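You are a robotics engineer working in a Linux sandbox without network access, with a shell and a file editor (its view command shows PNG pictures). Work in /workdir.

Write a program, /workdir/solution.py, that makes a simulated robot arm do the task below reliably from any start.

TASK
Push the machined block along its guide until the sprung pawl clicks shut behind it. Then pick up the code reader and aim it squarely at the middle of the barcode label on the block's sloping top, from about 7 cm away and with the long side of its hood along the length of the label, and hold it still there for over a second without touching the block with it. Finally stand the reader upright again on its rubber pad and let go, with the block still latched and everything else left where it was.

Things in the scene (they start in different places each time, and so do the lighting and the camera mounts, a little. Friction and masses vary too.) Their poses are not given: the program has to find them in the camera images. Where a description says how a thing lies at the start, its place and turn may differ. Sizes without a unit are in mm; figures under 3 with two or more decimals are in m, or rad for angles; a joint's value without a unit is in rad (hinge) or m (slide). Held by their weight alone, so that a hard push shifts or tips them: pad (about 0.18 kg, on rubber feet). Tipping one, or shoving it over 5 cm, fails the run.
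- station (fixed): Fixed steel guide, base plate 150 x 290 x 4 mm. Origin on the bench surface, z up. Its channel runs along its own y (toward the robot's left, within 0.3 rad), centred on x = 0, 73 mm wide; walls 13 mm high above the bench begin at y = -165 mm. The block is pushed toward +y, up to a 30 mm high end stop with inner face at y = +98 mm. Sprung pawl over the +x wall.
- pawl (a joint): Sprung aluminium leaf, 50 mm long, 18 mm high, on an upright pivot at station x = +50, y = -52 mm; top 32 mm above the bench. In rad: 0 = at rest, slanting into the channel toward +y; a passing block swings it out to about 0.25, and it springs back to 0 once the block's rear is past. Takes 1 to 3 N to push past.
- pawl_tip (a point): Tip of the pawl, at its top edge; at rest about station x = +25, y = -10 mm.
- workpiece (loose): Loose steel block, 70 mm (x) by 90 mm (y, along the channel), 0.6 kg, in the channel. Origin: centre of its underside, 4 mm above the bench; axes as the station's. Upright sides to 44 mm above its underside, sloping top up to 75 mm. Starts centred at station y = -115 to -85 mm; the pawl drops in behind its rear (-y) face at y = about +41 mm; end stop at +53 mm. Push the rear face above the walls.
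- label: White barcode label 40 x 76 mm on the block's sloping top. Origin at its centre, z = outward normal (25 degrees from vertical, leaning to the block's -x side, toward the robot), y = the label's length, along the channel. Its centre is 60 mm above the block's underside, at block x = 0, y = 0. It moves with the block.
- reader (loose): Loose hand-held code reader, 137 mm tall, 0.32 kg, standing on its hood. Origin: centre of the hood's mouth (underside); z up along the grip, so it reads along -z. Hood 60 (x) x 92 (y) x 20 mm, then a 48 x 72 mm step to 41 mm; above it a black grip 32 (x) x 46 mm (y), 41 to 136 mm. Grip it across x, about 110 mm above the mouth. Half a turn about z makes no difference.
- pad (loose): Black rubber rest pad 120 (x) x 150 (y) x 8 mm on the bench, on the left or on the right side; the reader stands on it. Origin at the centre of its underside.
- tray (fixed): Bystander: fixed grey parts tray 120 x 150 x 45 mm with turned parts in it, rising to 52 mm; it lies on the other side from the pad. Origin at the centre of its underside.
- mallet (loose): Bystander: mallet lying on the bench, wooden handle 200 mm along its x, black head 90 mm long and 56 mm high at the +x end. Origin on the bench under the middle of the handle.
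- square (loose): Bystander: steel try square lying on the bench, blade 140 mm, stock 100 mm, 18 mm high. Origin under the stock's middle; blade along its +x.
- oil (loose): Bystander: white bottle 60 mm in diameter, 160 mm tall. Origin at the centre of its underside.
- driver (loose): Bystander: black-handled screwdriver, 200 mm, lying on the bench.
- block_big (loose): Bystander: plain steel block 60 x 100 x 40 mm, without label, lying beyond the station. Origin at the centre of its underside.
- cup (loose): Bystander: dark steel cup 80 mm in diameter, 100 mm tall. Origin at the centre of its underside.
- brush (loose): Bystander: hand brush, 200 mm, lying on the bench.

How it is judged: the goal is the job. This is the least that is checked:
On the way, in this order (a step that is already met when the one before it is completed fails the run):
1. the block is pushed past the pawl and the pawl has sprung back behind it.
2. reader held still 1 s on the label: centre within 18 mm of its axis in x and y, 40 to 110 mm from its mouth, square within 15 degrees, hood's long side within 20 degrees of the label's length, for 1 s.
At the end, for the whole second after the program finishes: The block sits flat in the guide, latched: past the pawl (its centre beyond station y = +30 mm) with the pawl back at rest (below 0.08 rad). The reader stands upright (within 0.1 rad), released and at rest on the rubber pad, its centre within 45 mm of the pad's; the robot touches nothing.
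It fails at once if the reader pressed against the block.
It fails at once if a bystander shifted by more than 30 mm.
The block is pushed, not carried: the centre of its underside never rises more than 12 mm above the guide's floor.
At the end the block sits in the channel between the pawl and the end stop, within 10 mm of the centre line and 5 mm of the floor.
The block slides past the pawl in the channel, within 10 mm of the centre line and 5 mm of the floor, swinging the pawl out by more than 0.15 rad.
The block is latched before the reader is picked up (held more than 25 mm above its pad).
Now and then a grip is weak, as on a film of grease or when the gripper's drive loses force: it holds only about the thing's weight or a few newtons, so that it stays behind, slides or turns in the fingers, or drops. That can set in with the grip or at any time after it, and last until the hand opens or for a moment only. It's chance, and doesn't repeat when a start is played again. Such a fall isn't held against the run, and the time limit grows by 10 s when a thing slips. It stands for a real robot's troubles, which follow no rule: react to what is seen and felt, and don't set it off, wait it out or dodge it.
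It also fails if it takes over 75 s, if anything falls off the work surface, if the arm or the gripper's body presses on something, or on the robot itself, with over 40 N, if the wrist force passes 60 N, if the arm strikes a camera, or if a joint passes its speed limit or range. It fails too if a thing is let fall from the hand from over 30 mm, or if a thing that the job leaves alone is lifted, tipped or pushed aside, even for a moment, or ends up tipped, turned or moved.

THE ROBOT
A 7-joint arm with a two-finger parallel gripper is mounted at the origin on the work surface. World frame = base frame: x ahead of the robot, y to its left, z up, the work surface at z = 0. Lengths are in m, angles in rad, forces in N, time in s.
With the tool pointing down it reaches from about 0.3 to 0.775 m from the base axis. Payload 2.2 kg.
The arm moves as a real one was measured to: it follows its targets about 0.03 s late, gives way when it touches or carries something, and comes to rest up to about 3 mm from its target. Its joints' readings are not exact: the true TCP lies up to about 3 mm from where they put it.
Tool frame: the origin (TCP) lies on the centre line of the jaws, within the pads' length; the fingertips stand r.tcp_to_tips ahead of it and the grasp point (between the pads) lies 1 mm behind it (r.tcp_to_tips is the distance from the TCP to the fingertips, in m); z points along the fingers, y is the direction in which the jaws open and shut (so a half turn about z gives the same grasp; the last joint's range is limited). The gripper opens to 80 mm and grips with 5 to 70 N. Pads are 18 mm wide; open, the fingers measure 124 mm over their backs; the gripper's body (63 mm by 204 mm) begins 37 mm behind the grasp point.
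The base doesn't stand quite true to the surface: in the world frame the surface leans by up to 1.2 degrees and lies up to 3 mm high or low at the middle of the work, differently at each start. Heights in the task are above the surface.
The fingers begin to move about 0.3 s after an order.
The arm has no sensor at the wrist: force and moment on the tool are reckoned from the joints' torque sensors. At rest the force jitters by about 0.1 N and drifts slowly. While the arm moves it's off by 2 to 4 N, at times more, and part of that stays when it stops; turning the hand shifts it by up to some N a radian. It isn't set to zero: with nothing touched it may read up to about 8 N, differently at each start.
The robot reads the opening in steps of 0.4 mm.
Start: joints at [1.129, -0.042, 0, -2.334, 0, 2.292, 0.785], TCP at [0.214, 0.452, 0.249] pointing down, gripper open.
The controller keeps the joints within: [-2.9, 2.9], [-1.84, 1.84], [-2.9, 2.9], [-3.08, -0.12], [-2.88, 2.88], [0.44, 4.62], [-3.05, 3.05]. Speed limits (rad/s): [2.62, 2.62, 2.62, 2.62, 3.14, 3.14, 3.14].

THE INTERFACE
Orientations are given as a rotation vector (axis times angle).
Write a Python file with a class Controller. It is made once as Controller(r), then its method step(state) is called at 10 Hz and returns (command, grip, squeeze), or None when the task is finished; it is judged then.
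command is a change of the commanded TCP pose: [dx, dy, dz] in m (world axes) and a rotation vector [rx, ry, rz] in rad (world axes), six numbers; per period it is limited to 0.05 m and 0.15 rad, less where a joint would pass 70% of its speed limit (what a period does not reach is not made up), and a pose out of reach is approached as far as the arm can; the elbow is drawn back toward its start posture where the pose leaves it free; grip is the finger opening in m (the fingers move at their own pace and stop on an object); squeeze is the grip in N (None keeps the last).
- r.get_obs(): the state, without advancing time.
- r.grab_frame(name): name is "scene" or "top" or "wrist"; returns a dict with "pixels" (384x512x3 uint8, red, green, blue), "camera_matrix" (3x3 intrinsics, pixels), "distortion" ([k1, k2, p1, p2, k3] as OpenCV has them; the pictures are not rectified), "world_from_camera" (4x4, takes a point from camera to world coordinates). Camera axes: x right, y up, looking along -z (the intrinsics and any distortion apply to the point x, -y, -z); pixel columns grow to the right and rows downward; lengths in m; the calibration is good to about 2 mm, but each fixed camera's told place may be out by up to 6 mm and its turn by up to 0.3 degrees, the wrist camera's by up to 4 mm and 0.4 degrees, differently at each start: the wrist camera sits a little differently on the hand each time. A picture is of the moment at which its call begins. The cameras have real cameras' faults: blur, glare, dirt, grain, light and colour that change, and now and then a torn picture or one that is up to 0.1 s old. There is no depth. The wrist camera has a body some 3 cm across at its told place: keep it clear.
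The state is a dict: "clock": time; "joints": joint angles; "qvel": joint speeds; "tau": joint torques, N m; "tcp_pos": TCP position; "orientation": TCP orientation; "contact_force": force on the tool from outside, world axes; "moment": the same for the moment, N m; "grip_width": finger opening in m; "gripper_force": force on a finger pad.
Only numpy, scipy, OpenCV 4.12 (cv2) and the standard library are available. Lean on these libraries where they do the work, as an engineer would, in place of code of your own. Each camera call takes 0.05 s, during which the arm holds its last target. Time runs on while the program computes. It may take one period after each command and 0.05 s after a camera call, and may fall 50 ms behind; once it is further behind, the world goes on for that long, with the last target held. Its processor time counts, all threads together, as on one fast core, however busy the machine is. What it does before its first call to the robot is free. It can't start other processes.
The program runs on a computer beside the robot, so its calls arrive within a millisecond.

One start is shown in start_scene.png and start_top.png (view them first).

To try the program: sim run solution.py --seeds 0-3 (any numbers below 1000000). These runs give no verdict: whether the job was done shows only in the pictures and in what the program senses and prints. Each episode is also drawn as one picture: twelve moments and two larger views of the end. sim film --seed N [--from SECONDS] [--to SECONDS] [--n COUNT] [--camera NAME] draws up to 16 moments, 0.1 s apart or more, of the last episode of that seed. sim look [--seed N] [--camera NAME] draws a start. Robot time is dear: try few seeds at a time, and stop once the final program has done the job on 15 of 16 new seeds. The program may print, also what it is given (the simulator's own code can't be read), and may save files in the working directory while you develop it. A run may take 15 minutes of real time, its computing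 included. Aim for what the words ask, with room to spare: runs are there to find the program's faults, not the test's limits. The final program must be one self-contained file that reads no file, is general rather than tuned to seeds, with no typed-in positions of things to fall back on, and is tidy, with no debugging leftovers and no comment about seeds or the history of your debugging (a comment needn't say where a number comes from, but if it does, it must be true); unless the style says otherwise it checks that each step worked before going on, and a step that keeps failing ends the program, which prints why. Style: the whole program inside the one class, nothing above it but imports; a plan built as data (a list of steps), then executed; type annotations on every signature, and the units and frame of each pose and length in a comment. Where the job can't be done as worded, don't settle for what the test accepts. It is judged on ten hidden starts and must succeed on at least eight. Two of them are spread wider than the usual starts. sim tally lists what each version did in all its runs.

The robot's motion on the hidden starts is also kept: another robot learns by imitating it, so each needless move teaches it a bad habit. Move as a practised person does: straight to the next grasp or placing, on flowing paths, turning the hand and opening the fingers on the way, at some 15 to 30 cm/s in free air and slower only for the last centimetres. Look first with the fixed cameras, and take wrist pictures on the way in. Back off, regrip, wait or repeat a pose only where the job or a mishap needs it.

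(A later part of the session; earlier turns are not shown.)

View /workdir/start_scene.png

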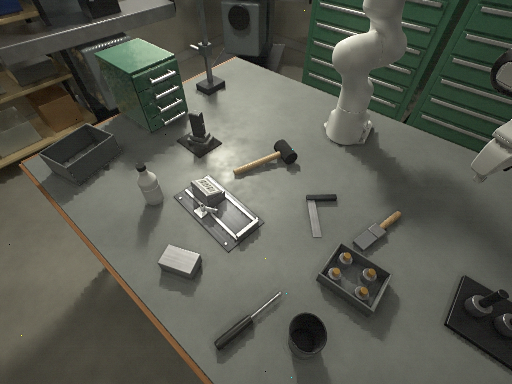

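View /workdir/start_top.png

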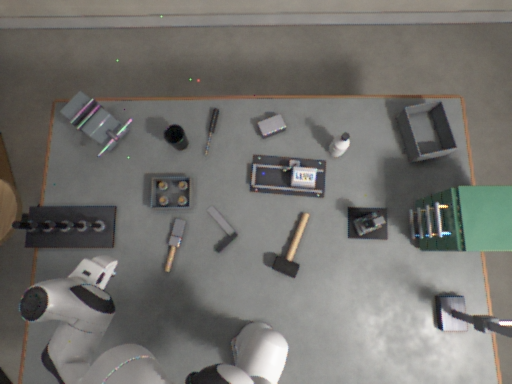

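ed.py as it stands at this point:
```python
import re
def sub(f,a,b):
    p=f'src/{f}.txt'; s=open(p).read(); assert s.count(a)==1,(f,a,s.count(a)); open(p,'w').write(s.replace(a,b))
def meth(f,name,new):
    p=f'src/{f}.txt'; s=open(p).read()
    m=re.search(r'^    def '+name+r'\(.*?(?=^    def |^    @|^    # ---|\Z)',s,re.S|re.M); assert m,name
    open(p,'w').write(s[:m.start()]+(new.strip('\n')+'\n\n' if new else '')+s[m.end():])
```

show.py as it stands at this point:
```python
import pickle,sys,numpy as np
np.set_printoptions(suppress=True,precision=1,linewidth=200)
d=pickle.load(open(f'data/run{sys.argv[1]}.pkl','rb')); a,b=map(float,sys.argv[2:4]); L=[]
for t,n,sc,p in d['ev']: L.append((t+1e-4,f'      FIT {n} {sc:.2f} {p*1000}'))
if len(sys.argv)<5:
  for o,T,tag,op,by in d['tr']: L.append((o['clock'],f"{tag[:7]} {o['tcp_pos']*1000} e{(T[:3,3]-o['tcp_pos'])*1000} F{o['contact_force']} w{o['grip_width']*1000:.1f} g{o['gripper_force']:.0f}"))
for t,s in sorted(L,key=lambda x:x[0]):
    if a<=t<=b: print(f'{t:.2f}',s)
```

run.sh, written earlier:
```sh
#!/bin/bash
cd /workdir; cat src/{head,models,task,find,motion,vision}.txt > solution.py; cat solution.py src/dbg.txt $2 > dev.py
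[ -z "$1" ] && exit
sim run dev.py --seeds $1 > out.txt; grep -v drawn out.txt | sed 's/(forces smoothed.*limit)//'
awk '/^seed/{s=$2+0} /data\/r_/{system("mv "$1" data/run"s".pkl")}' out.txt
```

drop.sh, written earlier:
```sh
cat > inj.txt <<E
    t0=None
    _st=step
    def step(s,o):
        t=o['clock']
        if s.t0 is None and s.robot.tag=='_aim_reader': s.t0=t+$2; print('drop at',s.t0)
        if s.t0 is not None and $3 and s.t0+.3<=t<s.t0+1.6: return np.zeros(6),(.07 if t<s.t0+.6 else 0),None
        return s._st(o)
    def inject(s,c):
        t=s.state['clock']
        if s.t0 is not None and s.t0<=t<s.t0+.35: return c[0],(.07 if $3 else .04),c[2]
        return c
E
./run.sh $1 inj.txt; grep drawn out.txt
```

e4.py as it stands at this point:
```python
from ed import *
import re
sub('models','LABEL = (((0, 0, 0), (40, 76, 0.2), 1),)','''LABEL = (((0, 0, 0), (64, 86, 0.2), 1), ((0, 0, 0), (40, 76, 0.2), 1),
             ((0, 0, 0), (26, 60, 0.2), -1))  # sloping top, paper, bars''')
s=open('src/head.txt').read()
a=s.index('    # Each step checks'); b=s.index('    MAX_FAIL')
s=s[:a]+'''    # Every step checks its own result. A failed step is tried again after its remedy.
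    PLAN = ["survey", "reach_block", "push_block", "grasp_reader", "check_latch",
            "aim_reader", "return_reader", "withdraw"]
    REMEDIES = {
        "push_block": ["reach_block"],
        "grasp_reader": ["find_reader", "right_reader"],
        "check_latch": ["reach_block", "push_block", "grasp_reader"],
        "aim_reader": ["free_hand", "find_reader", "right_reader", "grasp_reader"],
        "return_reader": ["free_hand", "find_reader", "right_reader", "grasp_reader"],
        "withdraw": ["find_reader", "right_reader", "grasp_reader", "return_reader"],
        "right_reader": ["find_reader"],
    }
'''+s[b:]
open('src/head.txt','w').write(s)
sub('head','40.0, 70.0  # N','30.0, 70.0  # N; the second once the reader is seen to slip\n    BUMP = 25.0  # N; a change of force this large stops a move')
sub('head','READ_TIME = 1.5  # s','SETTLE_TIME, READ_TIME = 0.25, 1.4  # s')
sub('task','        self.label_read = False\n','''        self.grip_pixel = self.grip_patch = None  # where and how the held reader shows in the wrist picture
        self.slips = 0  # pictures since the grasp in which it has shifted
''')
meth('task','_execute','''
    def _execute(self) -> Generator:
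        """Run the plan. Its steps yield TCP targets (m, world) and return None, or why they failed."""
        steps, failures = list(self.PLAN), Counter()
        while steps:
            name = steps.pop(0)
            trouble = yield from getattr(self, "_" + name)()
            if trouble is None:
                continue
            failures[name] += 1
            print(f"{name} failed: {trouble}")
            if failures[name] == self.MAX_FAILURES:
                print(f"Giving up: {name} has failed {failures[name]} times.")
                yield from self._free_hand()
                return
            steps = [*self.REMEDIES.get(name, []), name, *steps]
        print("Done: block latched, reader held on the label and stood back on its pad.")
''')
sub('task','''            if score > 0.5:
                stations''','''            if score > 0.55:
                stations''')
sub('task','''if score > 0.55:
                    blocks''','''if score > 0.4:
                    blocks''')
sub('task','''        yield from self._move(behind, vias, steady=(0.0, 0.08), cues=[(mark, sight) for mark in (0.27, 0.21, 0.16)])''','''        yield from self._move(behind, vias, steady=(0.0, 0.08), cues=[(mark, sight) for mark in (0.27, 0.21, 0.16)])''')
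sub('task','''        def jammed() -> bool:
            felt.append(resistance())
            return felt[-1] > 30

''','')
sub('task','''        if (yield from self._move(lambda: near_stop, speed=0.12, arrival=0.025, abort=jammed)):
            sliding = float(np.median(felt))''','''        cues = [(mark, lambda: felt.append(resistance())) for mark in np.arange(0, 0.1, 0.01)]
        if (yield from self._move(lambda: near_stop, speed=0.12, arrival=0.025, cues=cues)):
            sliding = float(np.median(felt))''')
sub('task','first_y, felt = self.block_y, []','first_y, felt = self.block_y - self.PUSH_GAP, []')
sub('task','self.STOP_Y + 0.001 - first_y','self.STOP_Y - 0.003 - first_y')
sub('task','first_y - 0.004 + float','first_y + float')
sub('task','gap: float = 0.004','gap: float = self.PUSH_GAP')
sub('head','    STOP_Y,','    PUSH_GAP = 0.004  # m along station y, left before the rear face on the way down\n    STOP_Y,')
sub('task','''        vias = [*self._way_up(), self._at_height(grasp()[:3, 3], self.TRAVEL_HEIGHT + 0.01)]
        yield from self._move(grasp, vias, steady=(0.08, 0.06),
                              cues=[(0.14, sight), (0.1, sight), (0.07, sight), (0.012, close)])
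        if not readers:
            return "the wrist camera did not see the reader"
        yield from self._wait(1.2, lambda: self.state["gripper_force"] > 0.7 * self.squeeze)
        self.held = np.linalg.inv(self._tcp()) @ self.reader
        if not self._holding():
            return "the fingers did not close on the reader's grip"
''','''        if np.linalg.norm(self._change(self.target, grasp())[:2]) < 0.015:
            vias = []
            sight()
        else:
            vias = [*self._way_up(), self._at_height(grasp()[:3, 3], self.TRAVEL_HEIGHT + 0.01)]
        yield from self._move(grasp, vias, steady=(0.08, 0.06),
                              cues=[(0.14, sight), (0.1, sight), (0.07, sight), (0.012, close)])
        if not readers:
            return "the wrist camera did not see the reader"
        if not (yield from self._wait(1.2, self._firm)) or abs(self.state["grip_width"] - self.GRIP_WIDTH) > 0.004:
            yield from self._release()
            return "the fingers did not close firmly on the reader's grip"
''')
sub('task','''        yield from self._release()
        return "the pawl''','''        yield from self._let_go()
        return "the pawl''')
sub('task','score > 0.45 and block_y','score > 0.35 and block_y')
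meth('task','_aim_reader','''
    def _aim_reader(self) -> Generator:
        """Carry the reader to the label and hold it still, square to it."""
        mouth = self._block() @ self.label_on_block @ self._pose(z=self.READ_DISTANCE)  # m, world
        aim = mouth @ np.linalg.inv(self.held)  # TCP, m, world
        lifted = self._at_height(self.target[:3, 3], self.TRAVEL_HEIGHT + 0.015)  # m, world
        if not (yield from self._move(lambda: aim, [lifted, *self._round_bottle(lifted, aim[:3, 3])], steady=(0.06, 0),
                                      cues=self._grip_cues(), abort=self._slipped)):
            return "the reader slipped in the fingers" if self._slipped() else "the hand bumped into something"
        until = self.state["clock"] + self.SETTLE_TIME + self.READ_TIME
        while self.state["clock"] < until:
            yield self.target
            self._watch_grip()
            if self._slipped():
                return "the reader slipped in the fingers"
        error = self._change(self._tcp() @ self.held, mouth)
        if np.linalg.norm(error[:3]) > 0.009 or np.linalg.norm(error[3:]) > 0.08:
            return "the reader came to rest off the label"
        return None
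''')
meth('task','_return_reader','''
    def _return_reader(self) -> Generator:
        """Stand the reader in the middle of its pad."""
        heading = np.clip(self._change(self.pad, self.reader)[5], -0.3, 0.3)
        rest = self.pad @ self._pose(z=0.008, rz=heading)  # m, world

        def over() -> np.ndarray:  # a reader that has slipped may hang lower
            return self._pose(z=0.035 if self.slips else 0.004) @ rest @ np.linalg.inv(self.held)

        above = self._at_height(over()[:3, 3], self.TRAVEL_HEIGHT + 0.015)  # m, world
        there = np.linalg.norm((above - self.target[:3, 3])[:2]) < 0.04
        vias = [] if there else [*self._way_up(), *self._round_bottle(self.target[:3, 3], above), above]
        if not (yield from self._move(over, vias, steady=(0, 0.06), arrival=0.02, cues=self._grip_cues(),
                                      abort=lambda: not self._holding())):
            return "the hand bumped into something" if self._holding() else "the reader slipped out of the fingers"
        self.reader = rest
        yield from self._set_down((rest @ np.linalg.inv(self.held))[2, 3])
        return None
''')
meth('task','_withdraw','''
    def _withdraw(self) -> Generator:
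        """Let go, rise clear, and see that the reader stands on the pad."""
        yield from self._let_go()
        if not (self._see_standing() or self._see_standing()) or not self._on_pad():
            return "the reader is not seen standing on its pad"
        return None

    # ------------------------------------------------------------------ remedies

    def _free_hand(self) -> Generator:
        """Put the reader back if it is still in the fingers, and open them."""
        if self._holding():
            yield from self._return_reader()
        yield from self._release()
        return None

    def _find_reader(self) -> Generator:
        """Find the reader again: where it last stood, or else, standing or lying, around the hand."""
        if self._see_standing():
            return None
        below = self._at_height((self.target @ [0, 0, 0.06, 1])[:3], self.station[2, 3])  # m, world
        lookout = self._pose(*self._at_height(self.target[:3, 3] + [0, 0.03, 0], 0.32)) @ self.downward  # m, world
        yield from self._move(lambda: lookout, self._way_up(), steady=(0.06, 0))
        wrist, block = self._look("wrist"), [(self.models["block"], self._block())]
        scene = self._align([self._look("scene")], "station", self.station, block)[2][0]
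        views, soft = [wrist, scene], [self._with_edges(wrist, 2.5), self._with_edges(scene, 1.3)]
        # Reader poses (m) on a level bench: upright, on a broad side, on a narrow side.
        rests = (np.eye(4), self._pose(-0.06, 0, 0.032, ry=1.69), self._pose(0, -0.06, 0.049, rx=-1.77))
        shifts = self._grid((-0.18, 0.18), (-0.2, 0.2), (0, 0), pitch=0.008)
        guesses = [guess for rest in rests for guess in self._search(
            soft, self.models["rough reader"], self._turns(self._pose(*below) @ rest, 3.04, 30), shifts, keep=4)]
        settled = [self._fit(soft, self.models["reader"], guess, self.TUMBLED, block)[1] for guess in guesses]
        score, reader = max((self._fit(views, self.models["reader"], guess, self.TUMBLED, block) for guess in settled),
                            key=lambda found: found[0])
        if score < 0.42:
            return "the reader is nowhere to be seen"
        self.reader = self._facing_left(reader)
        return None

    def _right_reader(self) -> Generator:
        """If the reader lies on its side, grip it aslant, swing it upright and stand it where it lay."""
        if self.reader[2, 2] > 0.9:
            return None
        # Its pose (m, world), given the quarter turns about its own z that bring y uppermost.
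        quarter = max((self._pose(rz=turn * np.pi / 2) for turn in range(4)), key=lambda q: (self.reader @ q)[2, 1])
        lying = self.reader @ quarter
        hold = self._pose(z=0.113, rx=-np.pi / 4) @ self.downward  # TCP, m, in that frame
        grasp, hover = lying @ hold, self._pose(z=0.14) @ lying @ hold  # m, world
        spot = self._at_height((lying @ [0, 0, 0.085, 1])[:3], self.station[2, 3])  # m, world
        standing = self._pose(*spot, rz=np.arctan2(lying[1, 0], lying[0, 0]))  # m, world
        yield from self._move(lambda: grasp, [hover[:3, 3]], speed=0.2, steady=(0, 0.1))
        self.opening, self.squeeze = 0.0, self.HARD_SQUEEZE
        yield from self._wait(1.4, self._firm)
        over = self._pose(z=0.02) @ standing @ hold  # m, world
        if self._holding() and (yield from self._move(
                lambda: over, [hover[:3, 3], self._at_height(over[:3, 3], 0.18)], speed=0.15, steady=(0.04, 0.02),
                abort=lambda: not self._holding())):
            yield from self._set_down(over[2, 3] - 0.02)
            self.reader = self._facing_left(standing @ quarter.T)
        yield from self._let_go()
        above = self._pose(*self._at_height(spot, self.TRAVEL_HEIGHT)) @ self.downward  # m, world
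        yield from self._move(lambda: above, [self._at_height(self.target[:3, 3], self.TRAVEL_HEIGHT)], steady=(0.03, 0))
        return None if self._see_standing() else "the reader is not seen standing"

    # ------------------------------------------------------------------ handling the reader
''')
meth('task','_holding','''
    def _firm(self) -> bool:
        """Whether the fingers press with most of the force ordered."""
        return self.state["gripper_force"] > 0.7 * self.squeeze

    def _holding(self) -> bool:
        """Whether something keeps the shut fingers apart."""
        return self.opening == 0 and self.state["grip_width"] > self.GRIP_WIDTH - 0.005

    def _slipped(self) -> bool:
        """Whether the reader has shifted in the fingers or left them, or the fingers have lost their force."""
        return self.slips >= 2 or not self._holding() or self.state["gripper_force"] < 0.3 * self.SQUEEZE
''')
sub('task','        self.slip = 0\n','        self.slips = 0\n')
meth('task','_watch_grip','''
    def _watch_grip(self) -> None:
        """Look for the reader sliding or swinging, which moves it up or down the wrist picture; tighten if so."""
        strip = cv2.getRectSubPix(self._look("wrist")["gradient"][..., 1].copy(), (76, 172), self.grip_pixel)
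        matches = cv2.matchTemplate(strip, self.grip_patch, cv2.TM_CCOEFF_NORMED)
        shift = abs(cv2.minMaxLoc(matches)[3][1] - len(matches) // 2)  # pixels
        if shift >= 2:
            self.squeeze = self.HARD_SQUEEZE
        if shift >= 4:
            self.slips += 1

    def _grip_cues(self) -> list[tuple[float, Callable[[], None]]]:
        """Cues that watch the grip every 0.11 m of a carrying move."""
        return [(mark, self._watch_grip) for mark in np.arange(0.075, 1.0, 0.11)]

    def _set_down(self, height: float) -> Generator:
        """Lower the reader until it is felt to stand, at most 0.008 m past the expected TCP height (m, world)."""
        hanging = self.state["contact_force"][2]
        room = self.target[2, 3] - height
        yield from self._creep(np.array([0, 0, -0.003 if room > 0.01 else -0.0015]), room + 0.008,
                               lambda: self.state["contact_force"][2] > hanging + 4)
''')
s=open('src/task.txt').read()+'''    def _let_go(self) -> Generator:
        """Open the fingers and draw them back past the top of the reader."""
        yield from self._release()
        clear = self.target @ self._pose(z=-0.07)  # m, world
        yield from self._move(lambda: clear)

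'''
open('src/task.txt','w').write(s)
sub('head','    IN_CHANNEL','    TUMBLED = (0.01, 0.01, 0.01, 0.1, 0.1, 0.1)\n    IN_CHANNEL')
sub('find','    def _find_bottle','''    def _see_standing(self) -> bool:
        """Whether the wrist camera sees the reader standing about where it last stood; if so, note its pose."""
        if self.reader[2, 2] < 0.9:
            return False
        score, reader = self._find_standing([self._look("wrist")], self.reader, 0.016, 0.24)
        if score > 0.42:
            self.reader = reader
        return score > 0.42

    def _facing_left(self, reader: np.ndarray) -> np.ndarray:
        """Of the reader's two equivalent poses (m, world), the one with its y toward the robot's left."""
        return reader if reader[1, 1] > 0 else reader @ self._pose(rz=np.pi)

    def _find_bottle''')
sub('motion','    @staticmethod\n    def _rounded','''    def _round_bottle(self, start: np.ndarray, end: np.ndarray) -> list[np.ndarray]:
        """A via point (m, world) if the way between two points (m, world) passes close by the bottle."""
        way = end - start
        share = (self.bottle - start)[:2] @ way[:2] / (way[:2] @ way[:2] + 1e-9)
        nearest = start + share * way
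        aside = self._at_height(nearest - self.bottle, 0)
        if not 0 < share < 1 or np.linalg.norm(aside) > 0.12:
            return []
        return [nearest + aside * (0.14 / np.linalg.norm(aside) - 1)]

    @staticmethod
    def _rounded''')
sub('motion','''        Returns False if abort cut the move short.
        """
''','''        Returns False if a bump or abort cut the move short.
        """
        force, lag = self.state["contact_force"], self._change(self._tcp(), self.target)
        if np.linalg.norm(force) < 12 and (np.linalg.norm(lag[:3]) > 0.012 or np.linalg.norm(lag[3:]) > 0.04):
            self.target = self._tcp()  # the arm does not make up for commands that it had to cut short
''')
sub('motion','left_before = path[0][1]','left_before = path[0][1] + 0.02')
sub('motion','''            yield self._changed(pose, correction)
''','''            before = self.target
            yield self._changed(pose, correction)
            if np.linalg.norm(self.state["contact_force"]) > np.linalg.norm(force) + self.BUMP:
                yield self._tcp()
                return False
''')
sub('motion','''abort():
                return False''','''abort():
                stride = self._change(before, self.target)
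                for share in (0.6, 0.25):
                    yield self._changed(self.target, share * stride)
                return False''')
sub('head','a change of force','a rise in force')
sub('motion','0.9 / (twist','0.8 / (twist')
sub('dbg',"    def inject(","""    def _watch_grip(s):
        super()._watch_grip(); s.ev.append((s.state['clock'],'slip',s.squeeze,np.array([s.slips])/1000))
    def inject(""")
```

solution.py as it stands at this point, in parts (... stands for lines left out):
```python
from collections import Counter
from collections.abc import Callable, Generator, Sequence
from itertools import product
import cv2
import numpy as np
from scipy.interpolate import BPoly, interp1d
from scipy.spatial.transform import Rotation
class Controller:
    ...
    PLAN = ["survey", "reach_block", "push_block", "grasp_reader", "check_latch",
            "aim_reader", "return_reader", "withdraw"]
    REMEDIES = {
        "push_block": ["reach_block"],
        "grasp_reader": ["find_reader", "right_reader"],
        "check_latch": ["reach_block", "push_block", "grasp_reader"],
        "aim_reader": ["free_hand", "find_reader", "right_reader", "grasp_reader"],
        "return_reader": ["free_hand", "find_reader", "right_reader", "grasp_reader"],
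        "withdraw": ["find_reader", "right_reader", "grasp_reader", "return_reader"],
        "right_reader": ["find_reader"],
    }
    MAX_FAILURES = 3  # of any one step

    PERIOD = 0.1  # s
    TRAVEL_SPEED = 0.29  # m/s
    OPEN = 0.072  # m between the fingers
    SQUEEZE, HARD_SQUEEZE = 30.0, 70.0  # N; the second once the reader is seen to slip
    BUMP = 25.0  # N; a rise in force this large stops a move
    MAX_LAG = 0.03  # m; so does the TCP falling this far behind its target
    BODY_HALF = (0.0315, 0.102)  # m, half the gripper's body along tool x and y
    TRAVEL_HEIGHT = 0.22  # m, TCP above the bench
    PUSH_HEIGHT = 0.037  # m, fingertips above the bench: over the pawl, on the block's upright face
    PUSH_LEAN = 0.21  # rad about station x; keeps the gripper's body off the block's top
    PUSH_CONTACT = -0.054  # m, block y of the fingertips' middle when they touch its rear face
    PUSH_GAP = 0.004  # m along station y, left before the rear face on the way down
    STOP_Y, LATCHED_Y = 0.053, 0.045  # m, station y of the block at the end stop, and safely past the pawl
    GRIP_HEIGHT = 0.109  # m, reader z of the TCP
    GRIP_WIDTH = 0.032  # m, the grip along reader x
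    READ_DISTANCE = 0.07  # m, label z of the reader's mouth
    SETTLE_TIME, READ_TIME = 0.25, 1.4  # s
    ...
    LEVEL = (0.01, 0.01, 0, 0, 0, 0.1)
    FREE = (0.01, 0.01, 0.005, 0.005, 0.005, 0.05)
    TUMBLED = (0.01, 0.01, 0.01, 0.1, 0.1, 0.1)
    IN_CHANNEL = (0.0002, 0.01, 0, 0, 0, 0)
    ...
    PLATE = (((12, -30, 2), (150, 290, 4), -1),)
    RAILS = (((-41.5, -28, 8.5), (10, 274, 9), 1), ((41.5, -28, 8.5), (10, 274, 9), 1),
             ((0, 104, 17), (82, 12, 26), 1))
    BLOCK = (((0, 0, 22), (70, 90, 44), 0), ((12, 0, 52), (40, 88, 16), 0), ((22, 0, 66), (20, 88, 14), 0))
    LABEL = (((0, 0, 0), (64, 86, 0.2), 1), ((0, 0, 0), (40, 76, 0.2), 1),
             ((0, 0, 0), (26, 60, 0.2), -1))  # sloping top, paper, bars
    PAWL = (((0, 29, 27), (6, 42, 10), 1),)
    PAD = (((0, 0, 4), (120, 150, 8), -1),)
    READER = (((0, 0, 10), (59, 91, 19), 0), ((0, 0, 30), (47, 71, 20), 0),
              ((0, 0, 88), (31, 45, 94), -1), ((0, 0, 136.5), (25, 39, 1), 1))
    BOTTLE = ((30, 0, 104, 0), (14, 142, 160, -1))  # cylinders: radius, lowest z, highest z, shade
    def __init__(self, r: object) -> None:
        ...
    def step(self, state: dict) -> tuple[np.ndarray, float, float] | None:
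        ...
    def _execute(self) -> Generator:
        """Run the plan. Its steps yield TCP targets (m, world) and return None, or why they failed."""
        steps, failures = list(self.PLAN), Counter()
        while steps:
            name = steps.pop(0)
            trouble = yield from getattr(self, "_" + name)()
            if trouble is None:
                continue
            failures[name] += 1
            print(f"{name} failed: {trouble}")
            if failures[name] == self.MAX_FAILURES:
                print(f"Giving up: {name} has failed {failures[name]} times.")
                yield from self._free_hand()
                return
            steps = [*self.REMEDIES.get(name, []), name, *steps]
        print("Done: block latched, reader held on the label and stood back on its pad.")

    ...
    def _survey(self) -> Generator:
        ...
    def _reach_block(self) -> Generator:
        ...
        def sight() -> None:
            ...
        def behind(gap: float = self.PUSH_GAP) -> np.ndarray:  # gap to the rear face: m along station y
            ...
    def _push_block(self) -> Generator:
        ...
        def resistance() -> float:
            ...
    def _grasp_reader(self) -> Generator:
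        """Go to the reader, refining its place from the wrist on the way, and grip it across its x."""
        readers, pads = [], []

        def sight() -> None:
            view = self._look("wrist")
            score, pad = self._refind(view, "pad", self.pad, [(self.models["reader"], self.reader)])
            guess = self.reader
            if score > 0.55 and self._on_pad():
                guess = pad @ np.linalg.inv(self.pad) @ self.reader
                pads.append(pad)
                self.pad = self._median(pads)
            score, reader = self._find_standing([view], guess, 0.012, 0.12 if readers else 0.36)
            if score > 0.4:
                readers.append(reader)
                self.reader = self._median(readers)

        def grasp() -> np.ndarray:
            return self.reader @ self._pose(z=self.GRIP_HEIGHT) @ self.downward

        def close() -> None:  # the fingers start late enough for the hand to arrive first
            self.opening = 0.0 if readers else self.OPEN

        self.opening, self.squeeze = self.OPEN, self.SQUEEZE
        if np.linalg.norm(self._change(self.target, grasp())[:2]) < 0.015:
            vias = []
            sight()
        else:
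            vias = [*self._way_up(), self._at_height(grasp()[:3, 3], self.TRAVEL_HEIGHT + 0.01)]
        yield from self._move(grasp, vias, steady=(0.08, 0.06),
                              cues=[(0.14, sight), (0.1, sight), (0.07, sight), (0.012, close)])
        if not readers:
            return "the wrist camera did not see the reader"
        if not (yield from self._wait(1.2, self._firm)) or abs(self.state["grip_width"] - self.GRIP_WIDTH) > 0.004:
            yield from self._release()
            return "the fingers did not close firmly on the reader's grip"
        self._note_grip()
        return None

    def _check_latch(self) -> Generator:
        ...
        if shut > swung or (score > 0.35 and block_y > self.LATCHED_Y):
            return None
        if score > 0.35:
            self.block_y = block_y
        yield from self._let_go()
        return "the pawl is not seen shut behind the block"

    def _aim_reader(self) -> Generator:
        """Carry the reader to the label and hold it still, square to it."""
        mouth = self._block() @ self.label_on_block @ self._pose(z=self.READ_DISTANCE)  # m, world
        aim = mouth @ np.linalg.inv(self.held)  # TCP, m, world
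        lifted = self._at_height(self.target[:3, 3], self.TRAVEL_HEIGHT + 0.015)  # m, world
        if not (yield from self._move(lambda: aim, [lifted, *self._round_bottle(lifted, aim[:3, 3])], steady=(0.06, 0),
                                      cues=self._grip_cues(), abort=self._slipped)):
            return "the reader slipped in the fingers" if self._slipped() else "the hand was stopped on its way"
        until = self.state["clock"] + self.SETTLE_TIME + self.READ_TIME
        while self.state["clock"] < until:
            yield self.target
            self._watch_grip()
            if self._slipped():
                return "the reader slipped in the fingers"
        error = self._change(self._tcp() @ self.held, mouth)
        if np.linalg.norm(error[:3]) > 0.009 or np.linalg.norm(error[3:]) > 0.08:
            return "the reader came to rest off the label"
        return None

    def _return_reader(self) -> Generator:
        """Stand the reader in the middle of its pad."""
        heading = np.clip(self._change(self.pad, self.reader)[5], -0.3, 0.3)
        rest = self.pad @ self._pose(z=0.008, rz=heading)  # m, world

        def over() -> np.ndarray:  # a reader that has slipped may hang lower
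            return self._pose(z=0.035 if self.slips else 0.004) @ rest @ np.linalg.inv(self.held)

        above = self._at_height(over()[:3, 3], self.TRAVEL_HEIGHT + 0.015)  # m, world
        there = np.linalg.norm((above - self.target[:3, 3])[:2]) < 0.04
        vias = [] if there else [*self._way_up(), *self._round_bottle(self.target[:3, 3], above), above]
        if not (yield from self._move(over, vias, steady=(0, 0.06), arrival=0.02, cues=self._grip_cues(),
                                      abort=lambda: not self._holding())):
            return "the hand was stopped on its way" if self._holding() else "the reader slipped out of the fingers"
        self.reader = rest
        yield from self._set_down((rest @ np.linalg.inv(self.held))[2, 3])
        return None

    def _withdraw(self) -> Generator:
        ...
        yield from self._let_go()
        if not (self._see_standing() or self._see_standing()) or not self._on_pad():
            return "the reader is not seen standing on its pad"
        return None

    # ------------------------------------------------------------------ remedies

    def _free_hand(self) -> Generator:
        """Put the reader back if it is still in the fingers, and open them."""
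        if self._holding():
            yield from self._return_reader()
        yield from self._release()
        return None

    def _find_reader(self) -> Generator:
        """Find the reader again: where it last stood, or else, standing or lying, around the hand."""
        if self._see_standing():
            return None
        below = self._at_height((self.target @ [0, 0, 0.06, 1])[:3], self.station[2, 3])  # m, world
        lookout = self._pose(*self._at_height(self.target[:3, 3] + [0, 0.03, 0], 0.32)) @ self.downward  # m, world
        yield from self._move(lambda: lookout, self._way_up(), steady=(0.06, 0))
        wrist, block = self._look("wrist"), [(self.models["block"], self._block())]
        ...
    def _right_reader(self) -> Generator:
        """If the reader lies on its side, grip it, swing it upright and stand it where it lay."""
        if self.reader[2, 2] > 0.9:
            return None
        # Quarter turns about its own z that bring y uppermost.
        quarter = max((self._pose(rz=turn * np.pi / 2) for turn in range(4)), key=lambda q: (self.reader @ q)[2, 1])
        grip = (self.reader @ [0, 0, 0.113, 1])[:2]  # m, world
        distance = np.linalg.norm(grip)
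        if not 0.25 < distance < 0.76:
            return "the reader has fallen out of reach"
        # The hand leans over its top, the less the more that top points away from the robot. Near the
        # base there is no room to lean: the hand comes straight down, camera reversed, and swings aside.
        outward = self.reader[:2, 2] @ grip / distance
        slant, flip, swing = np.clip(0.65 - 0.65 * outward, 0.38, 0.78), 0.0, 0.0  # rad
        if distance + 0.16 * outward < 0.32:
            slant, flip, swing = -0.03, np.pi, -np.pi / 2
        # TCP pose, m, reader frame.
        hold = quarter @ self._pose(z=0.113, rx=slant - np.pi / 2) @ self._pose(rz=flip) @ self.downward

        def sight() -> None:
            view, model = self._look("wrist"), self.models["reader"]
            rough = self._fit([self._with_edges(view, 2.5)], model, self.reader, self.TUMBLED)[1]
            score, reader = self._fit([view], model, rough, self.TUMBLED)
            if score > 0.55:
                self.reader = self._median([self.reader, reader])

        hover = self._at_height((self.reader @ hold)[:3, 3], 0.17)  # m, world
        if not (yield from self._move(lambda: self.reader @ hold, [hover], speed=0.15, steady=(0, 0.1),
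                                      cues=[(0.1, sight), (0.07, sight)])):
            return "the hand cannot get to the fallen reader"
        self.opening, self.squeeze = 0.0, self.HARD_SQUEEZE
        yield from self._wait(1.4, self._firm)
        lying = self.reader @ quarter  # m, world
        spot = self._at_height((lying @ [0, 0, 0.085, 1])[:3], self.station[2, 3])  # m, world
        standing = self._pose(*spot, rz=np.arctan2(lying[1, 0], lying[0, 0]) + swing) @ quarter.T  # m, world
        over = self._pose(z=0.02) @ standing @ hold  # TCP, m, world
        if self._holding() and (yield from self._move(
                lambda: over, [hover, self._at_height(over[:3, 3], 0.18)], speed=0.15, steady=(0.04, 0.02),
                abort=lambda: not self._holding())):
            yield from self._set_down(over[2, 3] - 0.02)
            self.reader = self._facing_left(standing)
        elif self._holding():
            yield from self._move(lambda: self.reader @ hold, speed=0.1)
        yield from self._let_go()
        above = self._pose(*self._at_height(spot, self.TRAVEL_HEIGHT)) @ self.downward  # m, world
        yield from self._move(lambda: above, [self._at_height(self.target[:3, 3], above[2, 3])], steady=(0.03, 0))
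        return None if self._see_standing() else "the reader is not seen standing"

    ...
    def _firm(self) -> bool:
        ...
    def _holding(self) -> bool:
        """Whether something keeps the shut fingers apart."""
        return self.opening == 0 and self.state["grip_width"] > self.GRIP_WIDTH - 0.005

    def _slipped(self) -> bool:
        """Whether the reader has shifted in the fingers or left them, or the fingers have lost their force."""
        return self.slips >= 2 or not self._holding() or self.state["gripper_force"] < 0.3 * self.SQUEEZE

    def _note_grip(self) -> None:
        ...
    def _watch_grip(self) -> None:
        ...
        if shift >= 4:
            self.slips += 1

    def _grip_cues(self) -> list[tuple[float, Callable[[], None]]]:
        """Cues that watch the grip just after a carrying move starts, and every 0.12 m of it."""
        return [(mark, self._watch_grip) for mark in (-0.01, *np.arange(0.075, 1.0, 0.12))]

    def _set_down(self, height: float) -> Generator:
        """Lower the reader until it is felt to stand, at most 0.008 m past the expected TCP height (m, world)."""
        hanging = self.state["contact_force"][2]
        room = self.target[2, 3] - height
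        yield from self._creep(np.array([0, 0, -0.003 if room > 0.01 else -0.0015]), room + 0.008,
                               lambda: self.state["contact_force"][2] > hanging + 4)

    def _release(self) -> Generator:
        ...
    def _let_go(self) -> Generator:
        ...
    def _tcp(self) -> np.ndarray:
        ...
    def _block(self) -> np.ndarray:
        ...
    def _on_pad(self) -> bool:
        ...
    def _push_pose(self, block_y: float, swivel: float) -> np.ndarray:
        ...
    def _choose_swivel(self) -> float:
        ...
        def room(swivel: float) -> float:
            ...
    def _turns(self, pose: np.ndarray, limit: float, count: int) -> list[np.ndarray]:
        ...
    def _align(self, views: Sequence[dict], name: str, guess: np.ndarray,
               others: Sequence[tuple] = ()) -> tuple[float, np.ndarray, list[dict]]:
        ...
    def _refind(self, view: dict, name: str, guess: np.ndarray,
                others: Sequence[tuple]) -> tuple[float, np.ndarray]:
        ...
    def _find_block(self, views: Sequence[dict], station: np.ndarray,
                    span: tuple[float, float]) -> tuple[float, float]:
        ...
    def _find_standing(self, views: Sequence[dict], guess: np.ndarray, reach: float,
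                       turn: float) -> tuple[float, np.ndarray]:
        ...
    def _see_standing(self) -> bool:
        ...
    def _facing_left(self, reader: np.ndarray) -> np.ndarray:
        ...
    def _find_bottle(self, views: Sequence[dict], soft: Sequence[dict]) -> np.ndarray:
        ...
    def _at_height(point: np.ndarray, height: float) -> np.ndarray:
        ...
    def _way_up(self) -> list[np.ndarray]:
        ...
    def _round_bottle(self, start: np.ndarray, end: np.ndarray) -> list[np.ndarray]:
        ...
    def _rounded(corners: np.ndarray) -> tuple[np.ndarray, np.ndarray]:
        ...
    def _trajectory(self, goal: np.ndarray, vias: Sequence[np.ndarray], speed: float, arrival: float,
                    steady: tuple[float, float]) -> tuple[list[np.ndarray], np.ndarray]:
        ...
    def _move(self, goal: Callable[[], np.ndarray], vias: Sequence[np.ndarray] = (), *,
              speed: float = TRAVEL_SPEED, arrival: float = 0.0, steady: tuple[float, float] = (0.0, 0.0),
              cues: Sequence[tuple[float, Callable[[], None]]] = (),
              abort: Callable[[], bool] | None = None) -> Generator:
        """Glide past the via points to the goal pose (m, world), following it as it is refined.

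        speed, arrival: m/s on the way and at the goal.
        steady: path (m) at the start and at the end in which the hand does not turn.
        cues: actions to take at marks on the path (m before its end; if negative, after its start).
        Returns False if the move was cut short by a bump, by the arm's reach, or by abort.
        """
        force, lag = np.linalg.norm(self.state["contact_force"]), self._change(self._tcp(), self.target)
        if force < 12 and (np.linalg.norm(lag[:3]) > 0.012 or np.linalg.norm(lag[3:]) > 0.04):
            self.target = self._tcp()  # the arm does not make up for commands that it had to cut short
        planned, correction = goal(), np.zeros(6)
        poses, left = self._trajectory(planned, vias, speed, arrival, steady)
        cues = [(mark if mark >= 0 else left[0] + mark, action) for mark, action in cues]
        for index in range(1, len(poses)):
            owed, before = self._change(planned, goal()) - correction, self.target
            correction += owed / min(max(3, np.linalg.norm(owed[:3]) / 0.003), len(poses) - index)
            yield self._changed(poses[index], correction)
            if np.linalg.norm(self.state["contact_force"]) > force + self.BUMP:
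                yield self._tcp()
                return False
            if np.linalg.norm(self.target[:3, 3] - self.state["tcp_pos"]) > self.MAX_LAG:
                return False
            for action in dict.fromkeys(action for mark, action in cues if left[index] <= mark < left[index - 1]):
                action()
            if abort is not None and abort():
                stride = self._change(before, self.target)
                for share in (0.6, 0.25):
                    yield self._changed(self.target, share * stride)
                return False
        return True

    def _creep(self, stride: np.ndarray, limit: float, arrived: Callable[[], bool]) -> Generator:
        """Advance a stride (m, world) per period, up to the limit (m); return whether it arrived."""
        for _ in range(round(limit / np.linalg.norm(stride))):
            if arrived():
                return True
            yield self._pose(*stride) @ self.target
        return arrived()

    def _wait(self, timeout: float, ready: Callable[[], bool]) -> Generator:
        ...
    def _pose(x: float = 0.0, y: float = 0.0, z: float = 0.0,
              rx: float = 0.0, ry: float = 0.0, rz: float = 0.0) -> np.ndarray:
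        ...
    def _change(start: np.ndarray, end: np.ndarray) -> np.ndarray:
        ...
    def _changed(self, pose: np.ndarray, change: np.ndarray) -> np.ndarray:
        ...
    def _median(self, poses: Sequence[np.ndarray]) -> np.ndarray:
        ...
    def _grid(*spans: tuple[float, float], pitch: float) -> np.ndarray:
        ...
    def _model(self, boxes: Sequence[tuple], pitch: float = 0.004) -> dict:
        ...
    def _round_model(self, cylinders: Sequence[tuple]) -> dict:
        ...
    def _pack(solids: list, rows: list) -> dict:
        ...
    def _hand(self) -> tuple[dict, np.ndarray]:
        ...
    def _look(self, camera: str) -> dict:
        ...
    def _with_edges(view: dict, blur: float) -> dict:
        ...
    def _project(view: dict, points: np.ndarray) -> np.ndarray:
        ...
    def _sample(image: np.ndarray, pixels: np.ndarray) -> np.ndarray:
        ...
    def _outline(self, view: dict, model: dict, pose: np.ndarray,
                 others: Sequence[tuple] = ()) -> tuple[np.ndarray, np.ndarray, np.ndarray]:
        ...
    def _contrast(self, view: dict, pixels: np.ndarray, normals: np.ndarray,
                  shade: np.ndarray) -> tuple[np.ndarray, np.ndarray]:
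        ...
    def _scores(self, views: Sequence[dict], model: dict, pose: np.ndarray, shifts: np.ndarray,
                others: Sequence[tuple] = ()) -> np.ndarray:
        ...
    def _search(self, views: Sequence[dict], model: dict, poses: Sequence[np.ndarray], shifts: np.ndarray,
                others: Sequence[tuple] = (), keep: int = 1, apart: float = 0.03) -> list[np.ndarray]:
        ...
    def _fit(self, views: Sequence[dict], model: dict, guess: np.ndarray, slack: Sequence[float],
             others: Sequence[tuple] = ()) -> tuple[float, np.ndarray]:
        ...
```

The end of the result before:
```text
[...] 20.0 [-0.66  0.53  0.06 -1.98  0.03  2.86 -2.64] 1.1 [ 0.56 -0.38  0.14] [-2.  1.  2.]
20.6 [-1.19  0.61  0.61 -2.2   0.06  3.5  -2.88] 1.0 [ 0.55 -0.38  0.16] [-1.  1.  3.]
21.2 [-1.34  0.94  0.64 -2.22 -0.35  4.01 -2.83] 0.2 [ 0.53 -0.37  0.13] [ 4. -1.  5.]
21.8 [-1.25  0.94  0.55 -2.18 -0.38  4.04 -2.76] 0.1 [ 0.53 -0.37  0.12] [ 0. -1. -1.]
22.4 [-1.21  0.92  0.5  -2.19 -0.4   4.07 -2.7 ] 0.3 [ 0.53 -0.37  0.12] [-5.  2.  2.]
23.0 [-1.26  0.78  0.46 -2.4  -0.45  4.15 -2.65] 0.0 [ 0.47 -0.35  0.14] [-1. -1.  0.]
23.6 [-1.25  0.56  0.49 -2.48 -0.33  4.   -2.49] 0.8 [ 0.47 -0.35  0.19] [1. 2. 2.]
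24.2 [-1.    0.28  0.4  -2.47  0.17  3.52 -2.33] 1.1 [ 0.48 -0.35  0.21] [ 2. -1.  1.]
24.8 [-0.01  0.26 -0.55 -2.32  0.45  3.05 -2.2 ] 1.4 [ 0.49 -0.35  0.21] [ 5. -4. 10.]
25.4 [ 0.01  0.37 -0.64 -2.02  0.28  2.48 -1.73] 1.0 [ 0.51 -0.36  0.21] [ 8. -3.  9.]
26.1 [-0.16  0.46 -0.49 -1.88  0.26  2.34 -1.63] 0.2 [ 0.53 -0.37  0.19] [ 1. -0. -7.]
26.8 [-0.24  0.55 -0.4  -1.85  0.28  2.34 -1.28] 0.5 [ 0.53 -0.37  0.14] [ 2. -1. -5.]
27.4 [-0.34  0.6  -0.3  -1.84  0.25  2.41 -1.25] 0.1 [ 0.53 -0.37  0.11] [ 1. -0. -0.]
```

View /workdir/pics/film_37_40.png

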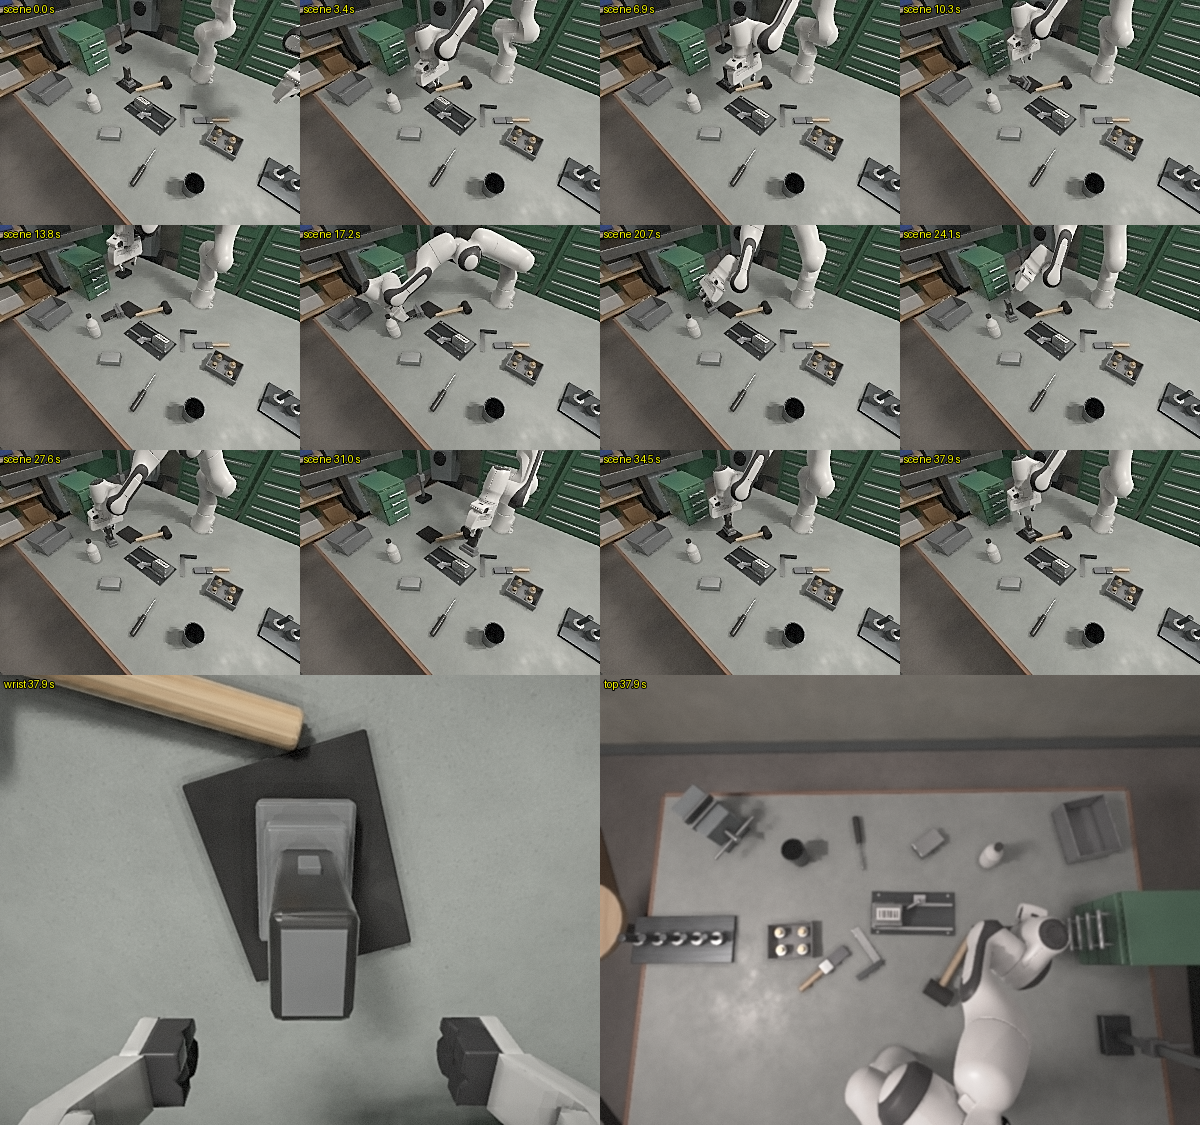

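```bash
cd /workdir; cat > e7.py <<'E'
from ed import *
sub('motion','yield self._changed(poses[index], correction)','yield from self._advance(self._changed(poses[index], correction))')
sub('motion','    def _creep','''    def _advance(self, pose: np.ndarray) -> Generator:
        """Order the TCP pose (m, world), and order it again while a joint's speed cap holds the arm back."""
        yield pose
        for _ in range(6):
            if np.max(np.abs(self.state["qvel"]) / self.JOINT_SPEEDS) < 0.66:
                return
            self.target = self._tcp()
            yield pose

    def _creep''')
sub('head','    OPEN =','    JOINT_SPEEDS = (2.62, 2.62, 2.62, 2.62, 3.14, 3.14, 3.14)  # rad/s, limits\n    OPEN =')
sub('head','30.0, 70.0','40.0, 70.0')
sub('task','< 0.3 * self.SQUEEZE','< 0.7 * self.SQUEEZE')
sub('task','self._pose(z=0.113, rx=slant','self._pose(0, 0.006, 0.113, rx=slant')
sub('task','''            return "the wrist camera did not see the reader"
''','''            return "the wrist camera did not see the reader"
        if not arrived:
            yield from self._let_go()
            return "the hand was stopped on its way"
        close()
''')
sub('task','''        yield from self._move(grasp, vias, steady=(0.08, 0.06),
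                              cues''','''        arrived = yield from self._move(grasp, vias, steady=(0.08, 0.06),
                                        cues''')
meth('task','_return_reader','''
    def _return_reader(self) -> Generator:
        """Stand the reader in the middle of its pad."""
        heading = np.clip(self._change(self.pad, self.reader)[5], -0.3, 0.3)  # rad, pad frame
        if not (yield from self._put_down(self.pad @ self._pose(z=0.008, rz=heading))):
            return "the hand was stopped on its way" if self._holding() else "the reader slipped out of the fingers"
        return None
''')
meth('task','_free_hand','''
    def _free_hand(self) -> Generator:
        """Put the reader back if it is still in the fingers, and open them."""
        if self._holding() and np.linalg.norm(self._change(self.target, self.reader)[:2]) < 0.03:
            yield from self._put_down(self.reader)
        elif self._holding():
            yield from self._return_reader()
        yield from self._release()
        return None
''')
sub('task','    def _set_down','''    def _put_down(self, rest: np.ndarray) -> Generator:
        """Carry the reader to a standing pose (m, world); return whether it got there in the fingers."""
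        down = rest @ np.linalg.inv(self.held)  # TCP, m, world
        away = self._change(down, self.target)

        def over() -> np.ndarray:  # a reader that has slipped may hang lower
            return self._pose(z=min(0.035 if self._slipped() or self.slips else 0.004, away[2])) @ down

        vias = []
        if np.linalg.norm(away[:2]) > 0.04:
            above = self._at_height(down[:3, 3], self.CARRY_HEIGHT)  # m, world
            vias = [*self._way_up(), *self._round_bottle(self.target[:3, 3], above), above]
        elif np.linalg.norm(away[:2]) > 0.005 and away[2] < 0.01:
            vias = [self.target[:3, 3] + [0, 0, 0.025], down[:3, 3] + [0, 0, 0.025]]
        if not (yield from self._move(over, vias, steady=(0, 0.06), arrival=0.02, cues=self._grip_cues(),
                                      abort=lambda: not self._holding())):
            return False
        self.reader = rest
        yield from self._set_down(down[2, 3])
        return True

    def _set_down''')
sub('task','self.TRAVEL_HEIGHT + 0.015','self.CARRY_HEIGHT')
sub('head','TRAVEL_HEIGHT = 0.22  # m, TCP above the bench','TRAVEL_HEIGHT, CARRY_HEIGHT = 0.22, 0.235  # m, world z of the TCP without and with the reader')
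sub('task','''"""Cues that watch the grip just after a carrying move starts, and every 0.12 m of it."""
        return [(mark, self._watch_grip) for mark in (-0.01, *np.arange(0.075, 1.0, 0.12))]''','''"""Cues that watch the grip every 0.12 m of a carrying move."""
        return [(mark, self._watch_grip) for mark in np.arange(0.075, 1.0, 0.12)]''')
sub('task','cues=self._grip_cues(), abort=self._slipped','cues=[(-0.01, self._watch_grip), *self._grip_cues()], abort=self._slipped')
sub('task','''                yield from self._free_hand()
                return''','''                if self._holding():
                    yield from self._free_hand()
                return''')
sub('task','''"""Whether something keeps the shut fingers apart."""
        return self.opening == 0 and''','''"""Whether the reader, once gripped, still keeps the shut fingers apart."""
        return self.held is not None and self.opening == 0 and''')
E
python3 e7.py; bash drop.sh 42 3.0 1; bash drop.sh 44 3.2 1
cat > inj.txt <<E
    done=False
    def inject(s,c):
        if s.robot.tag=='_aim_reader' and not s.done: s.slips=2; s.done=True
        return c
E
./run.sh 45 inj.txt; python3 show.py 45 9.5 14 | cut -c1-100
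```

```text
seed 42: stopped at 21.75 s: the arm or the gripper's body pressed on something with over 40 N (21.75 s, 1.89 s of it while the program computed)
  peaks : {'wrist_N': 5.79, 'joint_speed': 0.76}
  printed:
    drop at 12.95
    aim_reader failed: the reader slipped in the fingers
1 run
seed 42 drawn, picture: /workdir/pics/film_40_42.png
seed 44: ran (46.5 s, 2.1 s of it while the program computed)
  peaks : {'wrist_N': 9.25, 'joint_speed': 0.79}
  printed:
    drop at 13.666699999999999
    aim_reader failed: the reader slipped in the fingers
    Done: block latched, reader held on the label and stood back on its pad.
    data/r_1799218855.6019.pkl t=45.1
1 run
seed 44 drawn, picture: /workdir/pics/film_41_44.png
seed 45: ran (25.42 s, 0.42 s of it while the program computed)
  peaks : {'wrist_N': 8.44, 'joint_speed': 0.39}
  printed:
    aim_reader failed: the reader slipped in the fingers
    aim_reader failed: the reader slipped in the fingers
    Done: block latched, reader held on the label and stood back on its pad.
    data/r_1799218922.4185.pkl t=24.1
1 run
9.53 _grasp_ [ 475.5 -286.5  114.7] e[-0.3 -0.8  0.4] F[ 0.1 -0.4 -0.5] w36.3 g0
9.62 _grasp_ [ 475.5 -286.5  114.7] e[-0.3 -0.7  0.4] F[-0.2 -0.1 -0.2] w31.6 g40
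9.73       FIT station 0.81 [628.6   5.   -0.5   2.4  -6.5 185. ]
9.73       FIT station 0.75 [616.2   9.   -0.5   2.4  -6.5 188.3]
9.73       FIT label 0.62 [ 613.    60.5   63.6   43.1 -441.6  183.2]
9.88 _aim_re [ 475.6 -286.5  114.9] e[-0.3 -0.7  3. ] F[ 0.1 -0.1 -4.2] w31.6 g40
9.97 _aim_re [ 475.9 -286.7  118.4] e[-0.6 -0.5  7.8] F[ 0.9 -0.6 -6.3] w31.6 g40
9.98       FIT slip 40.00 [2.]
10.12 _aim_re [ 475.8 -286.7  129.5] e[-0.6 -0.5  1.8] F[ 0.4 -0.9 -4.8] w31.6 g40
10.22 _aim_re [ 475.6 -286.6  131.8] e[-0.4 -0.7  1.5] F[ 1.3 -0.7 -5. ] w31.6 g40
10.32 _free_h [ 475.6 -286.1  131.7] e[-0.1 -0.3  1.7] F[ 1.4 -1.7 -5.4] w31.6 g40
10.43 _free_h [ 475.3 -285.3  130.8] e[ 0.2 -1.2 -0.5] F[ 1.4 -1.8 -4.5] w31.6 g40
10.53 _free_h [ 474.9 -285.1  127.9] e[ 0.6 -1.4 -0.6] F[ 1.  -1.7 -3.8] w31.6 g40
10.62 _free_h [ 475.  -285.4  123.9] e[ 0.5 -1.1  0.4] F[ 2.1 -1.6 -4.8] w31.6 g40
10.72 _free_h [ 475.  -285.4  120.7] e[ 0.5 -1.1  0.6] F[ 1.5 -1.8 -4.2] w31.6 g40
10.82 _free_h [ 475.1 -285.3  118.2] e[ 0.4 -1.2  0.1] F[ 0.8 -1.5 -3.8] w31.6 g40
10.93 _free_h [ 475.  -285.3  115.4] e[ 0.5 -1.2 -0.1] F[ 0.9 -1.5 -3.6] w31.6 g40
11.03 _free_h [ 475.5 -284.9  114.7] e[-0.  -1.6 -2.3] F[-2.3  0.3  4.8] w31.6 g40
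11.12 _free_h [ 475.5 -284.9  114.6] e[-0.  -1.6 -2.3] F[-2.3  1.1  6.7] w31.6 g40
11.22 _free_h [ 475.5 -284.9  114.6] e[-0.  -1.6 -2.3] F[-2.2  1.2  6.7] w31.6 g40
11.32 _free_h [ 475.5 -284.9  114.6] e[ 0.  -1.6 -2.3] F[-1.9  1.3  6.7] w31.6 g40
11.43 _free_h [ 475.5 -285.4  113.6] e[ 0.  -1.1 -1.2] F[ 1.  -1.4 -0.1] w37.9 g0
11.53 _free_h [ 475.3 -285.8  112.4] e[ 0.2 -0.7 -0. ] F[ 1.1 -1.7 -0.7] w47.4 g0
11.62 _free_h [ 475.5 -285.7  112.4] e[ 0.  -0.8 -0.1] F[ 1.  -1.4 -0.3] w57.3 g0
11.63       FIT reader 0.63 [ 473.2 -286.7    6.1    6.8    7.  -238.4]
11.63       FIT reader 0.63 [ 473.2 -286.7    6.1    6.8    7.  -238.4]
11.68       FIT pad 0.85 [ 465.6 -290.1   -1.2    7.1    3.7  202. ]
11.68       FIT reader 0.63 [ 473.2 -286.3    6.8    6.1    5.2 -240.8]
11.68       FIT reader 0.59 [ 473.1 -287.8    6.8    6.1    5.2 -236.9]
11.82 _grasp_ [ 475.5 -286.   112.8] e[-1.  -0.9  1.5] F[ 0.6 -1.3 -1.1] w71.5 g0
11.93 _grasp_ [ 475.4 -287.1  114.8] e[-1.7 -0.   1. ] F[ 0.9 -1.2 -1.5] w71.9 g0
12.03 _grasp_ [ 474.7 -287.2  116.1] e[-1.   0.1 -0.3] F[ 0.9 -1.3 -1.4] w71.9 g0
12.12 _grasp_ [ 474.4 -286.6  115.8] e[-0.7 -0.4  0. ] F[ 1.4 -1.2 -1.8] w71.9 g0
12.22 _grasp_ [ 474.5 -286.5  115.7] e[-0.8 -0.6  0.1] F[ 1.3 -1.3 -1.6] w71.9 g0
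12.32 _grasp_ [ 474.4 -286.6  115.7] e[-0.7 -0.5  0.1] F[ 1.1 -1.1 -1.6] w66.0 g0
12.43 _grasp_ [ 474.3 -286.7  115.7] e[-0.6 -0.4  0.1] F[ 1.1 -1.2 -1.4] w56.1 g0
12.53 _grasp_ [ 474.4 -286.6  115.7] e[-0.7 -0.5  0.1] F[ 1.3 -1.1 -1.8] w46.2 g0
12.62 _grasp_ [ 474.4 -286.6  115.7] e[-0.7 -0.5  0.1] F[ 1.1 -1.2 -1.6] w36.3 g0
12.72 _grasp_ [ 474.4 -286.6  115.7] e[-0.7 -0.4  0.1] F[ 1.8 -1.2 -2.3] w31.6 g40
12.88 _aim_re [ 474.4 -286.6  115.8] e[-0.7 -0.5  2.8] F[ 1.2 -1.5 -4.6] w32.0 g25
12.97 _aim_re [ 474.5 -286.7  117.6] e[-0.8 -0.4  2.6] F[ 0.3 -1.4 -3.3] w32.0 g15
13.07 _aim_re [ 474.4 -286.7  120.1] e[-0.7 -0.4  0.8] F[ 0.8 -1.5 -2.7] w32.0 g15
13.18 _free_h [ 474.5 -286.6  120.6] e[-0.1 -0.   0.4] F[-0.5 -2.5 -1.2] w32.0 g15
13.28 _free_h [ 474.4 -286.6  120.5] e[-0.1 -0.  -1.1] F[-0.9 -2.3  0.3] w32.0 g15
13.38 _free_h [ 474.4 -286.4  120.3] e[-0.1 -0.2 -2.3] F[-0.1 -2.3  0.8] w32.0 g15
13.47 _free_h [ 474.5 -286.   118.8] e[-0.1 -0.6 -2.4] F[-0.4 -2.5  0.7] w32.0 g15
13.57 _free_h [ 474.5 -285.9  116.7] e[-0.2 -0.8 -1.8] F[ 0.  -1.9  1. ] w32.0 g15
13.68 _free_h [ 474.5 -285.9  115.2] e[-0.1 -0.7 -1.7] F[-0.2 -1.3  0.6] w32.0 g15
13.78 _free_h [ 474.5 -286.   114. ] e[-0.1 -0.7 -2. ] F[-0.9 -0.8  0.9] w32.0 g15
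13.88 _free_h [ 474.5 -285.9  112.5] e[-0.1 -0.7 -2.1] F[-0.8 -1.1  1.4] w32.0 g15
13.97 _free_h [ 474.5 -285.9  110.9] e[-0.1 -0.7 -1.9] F[-0.8 -0.8  1.1] w32.0 g15
```

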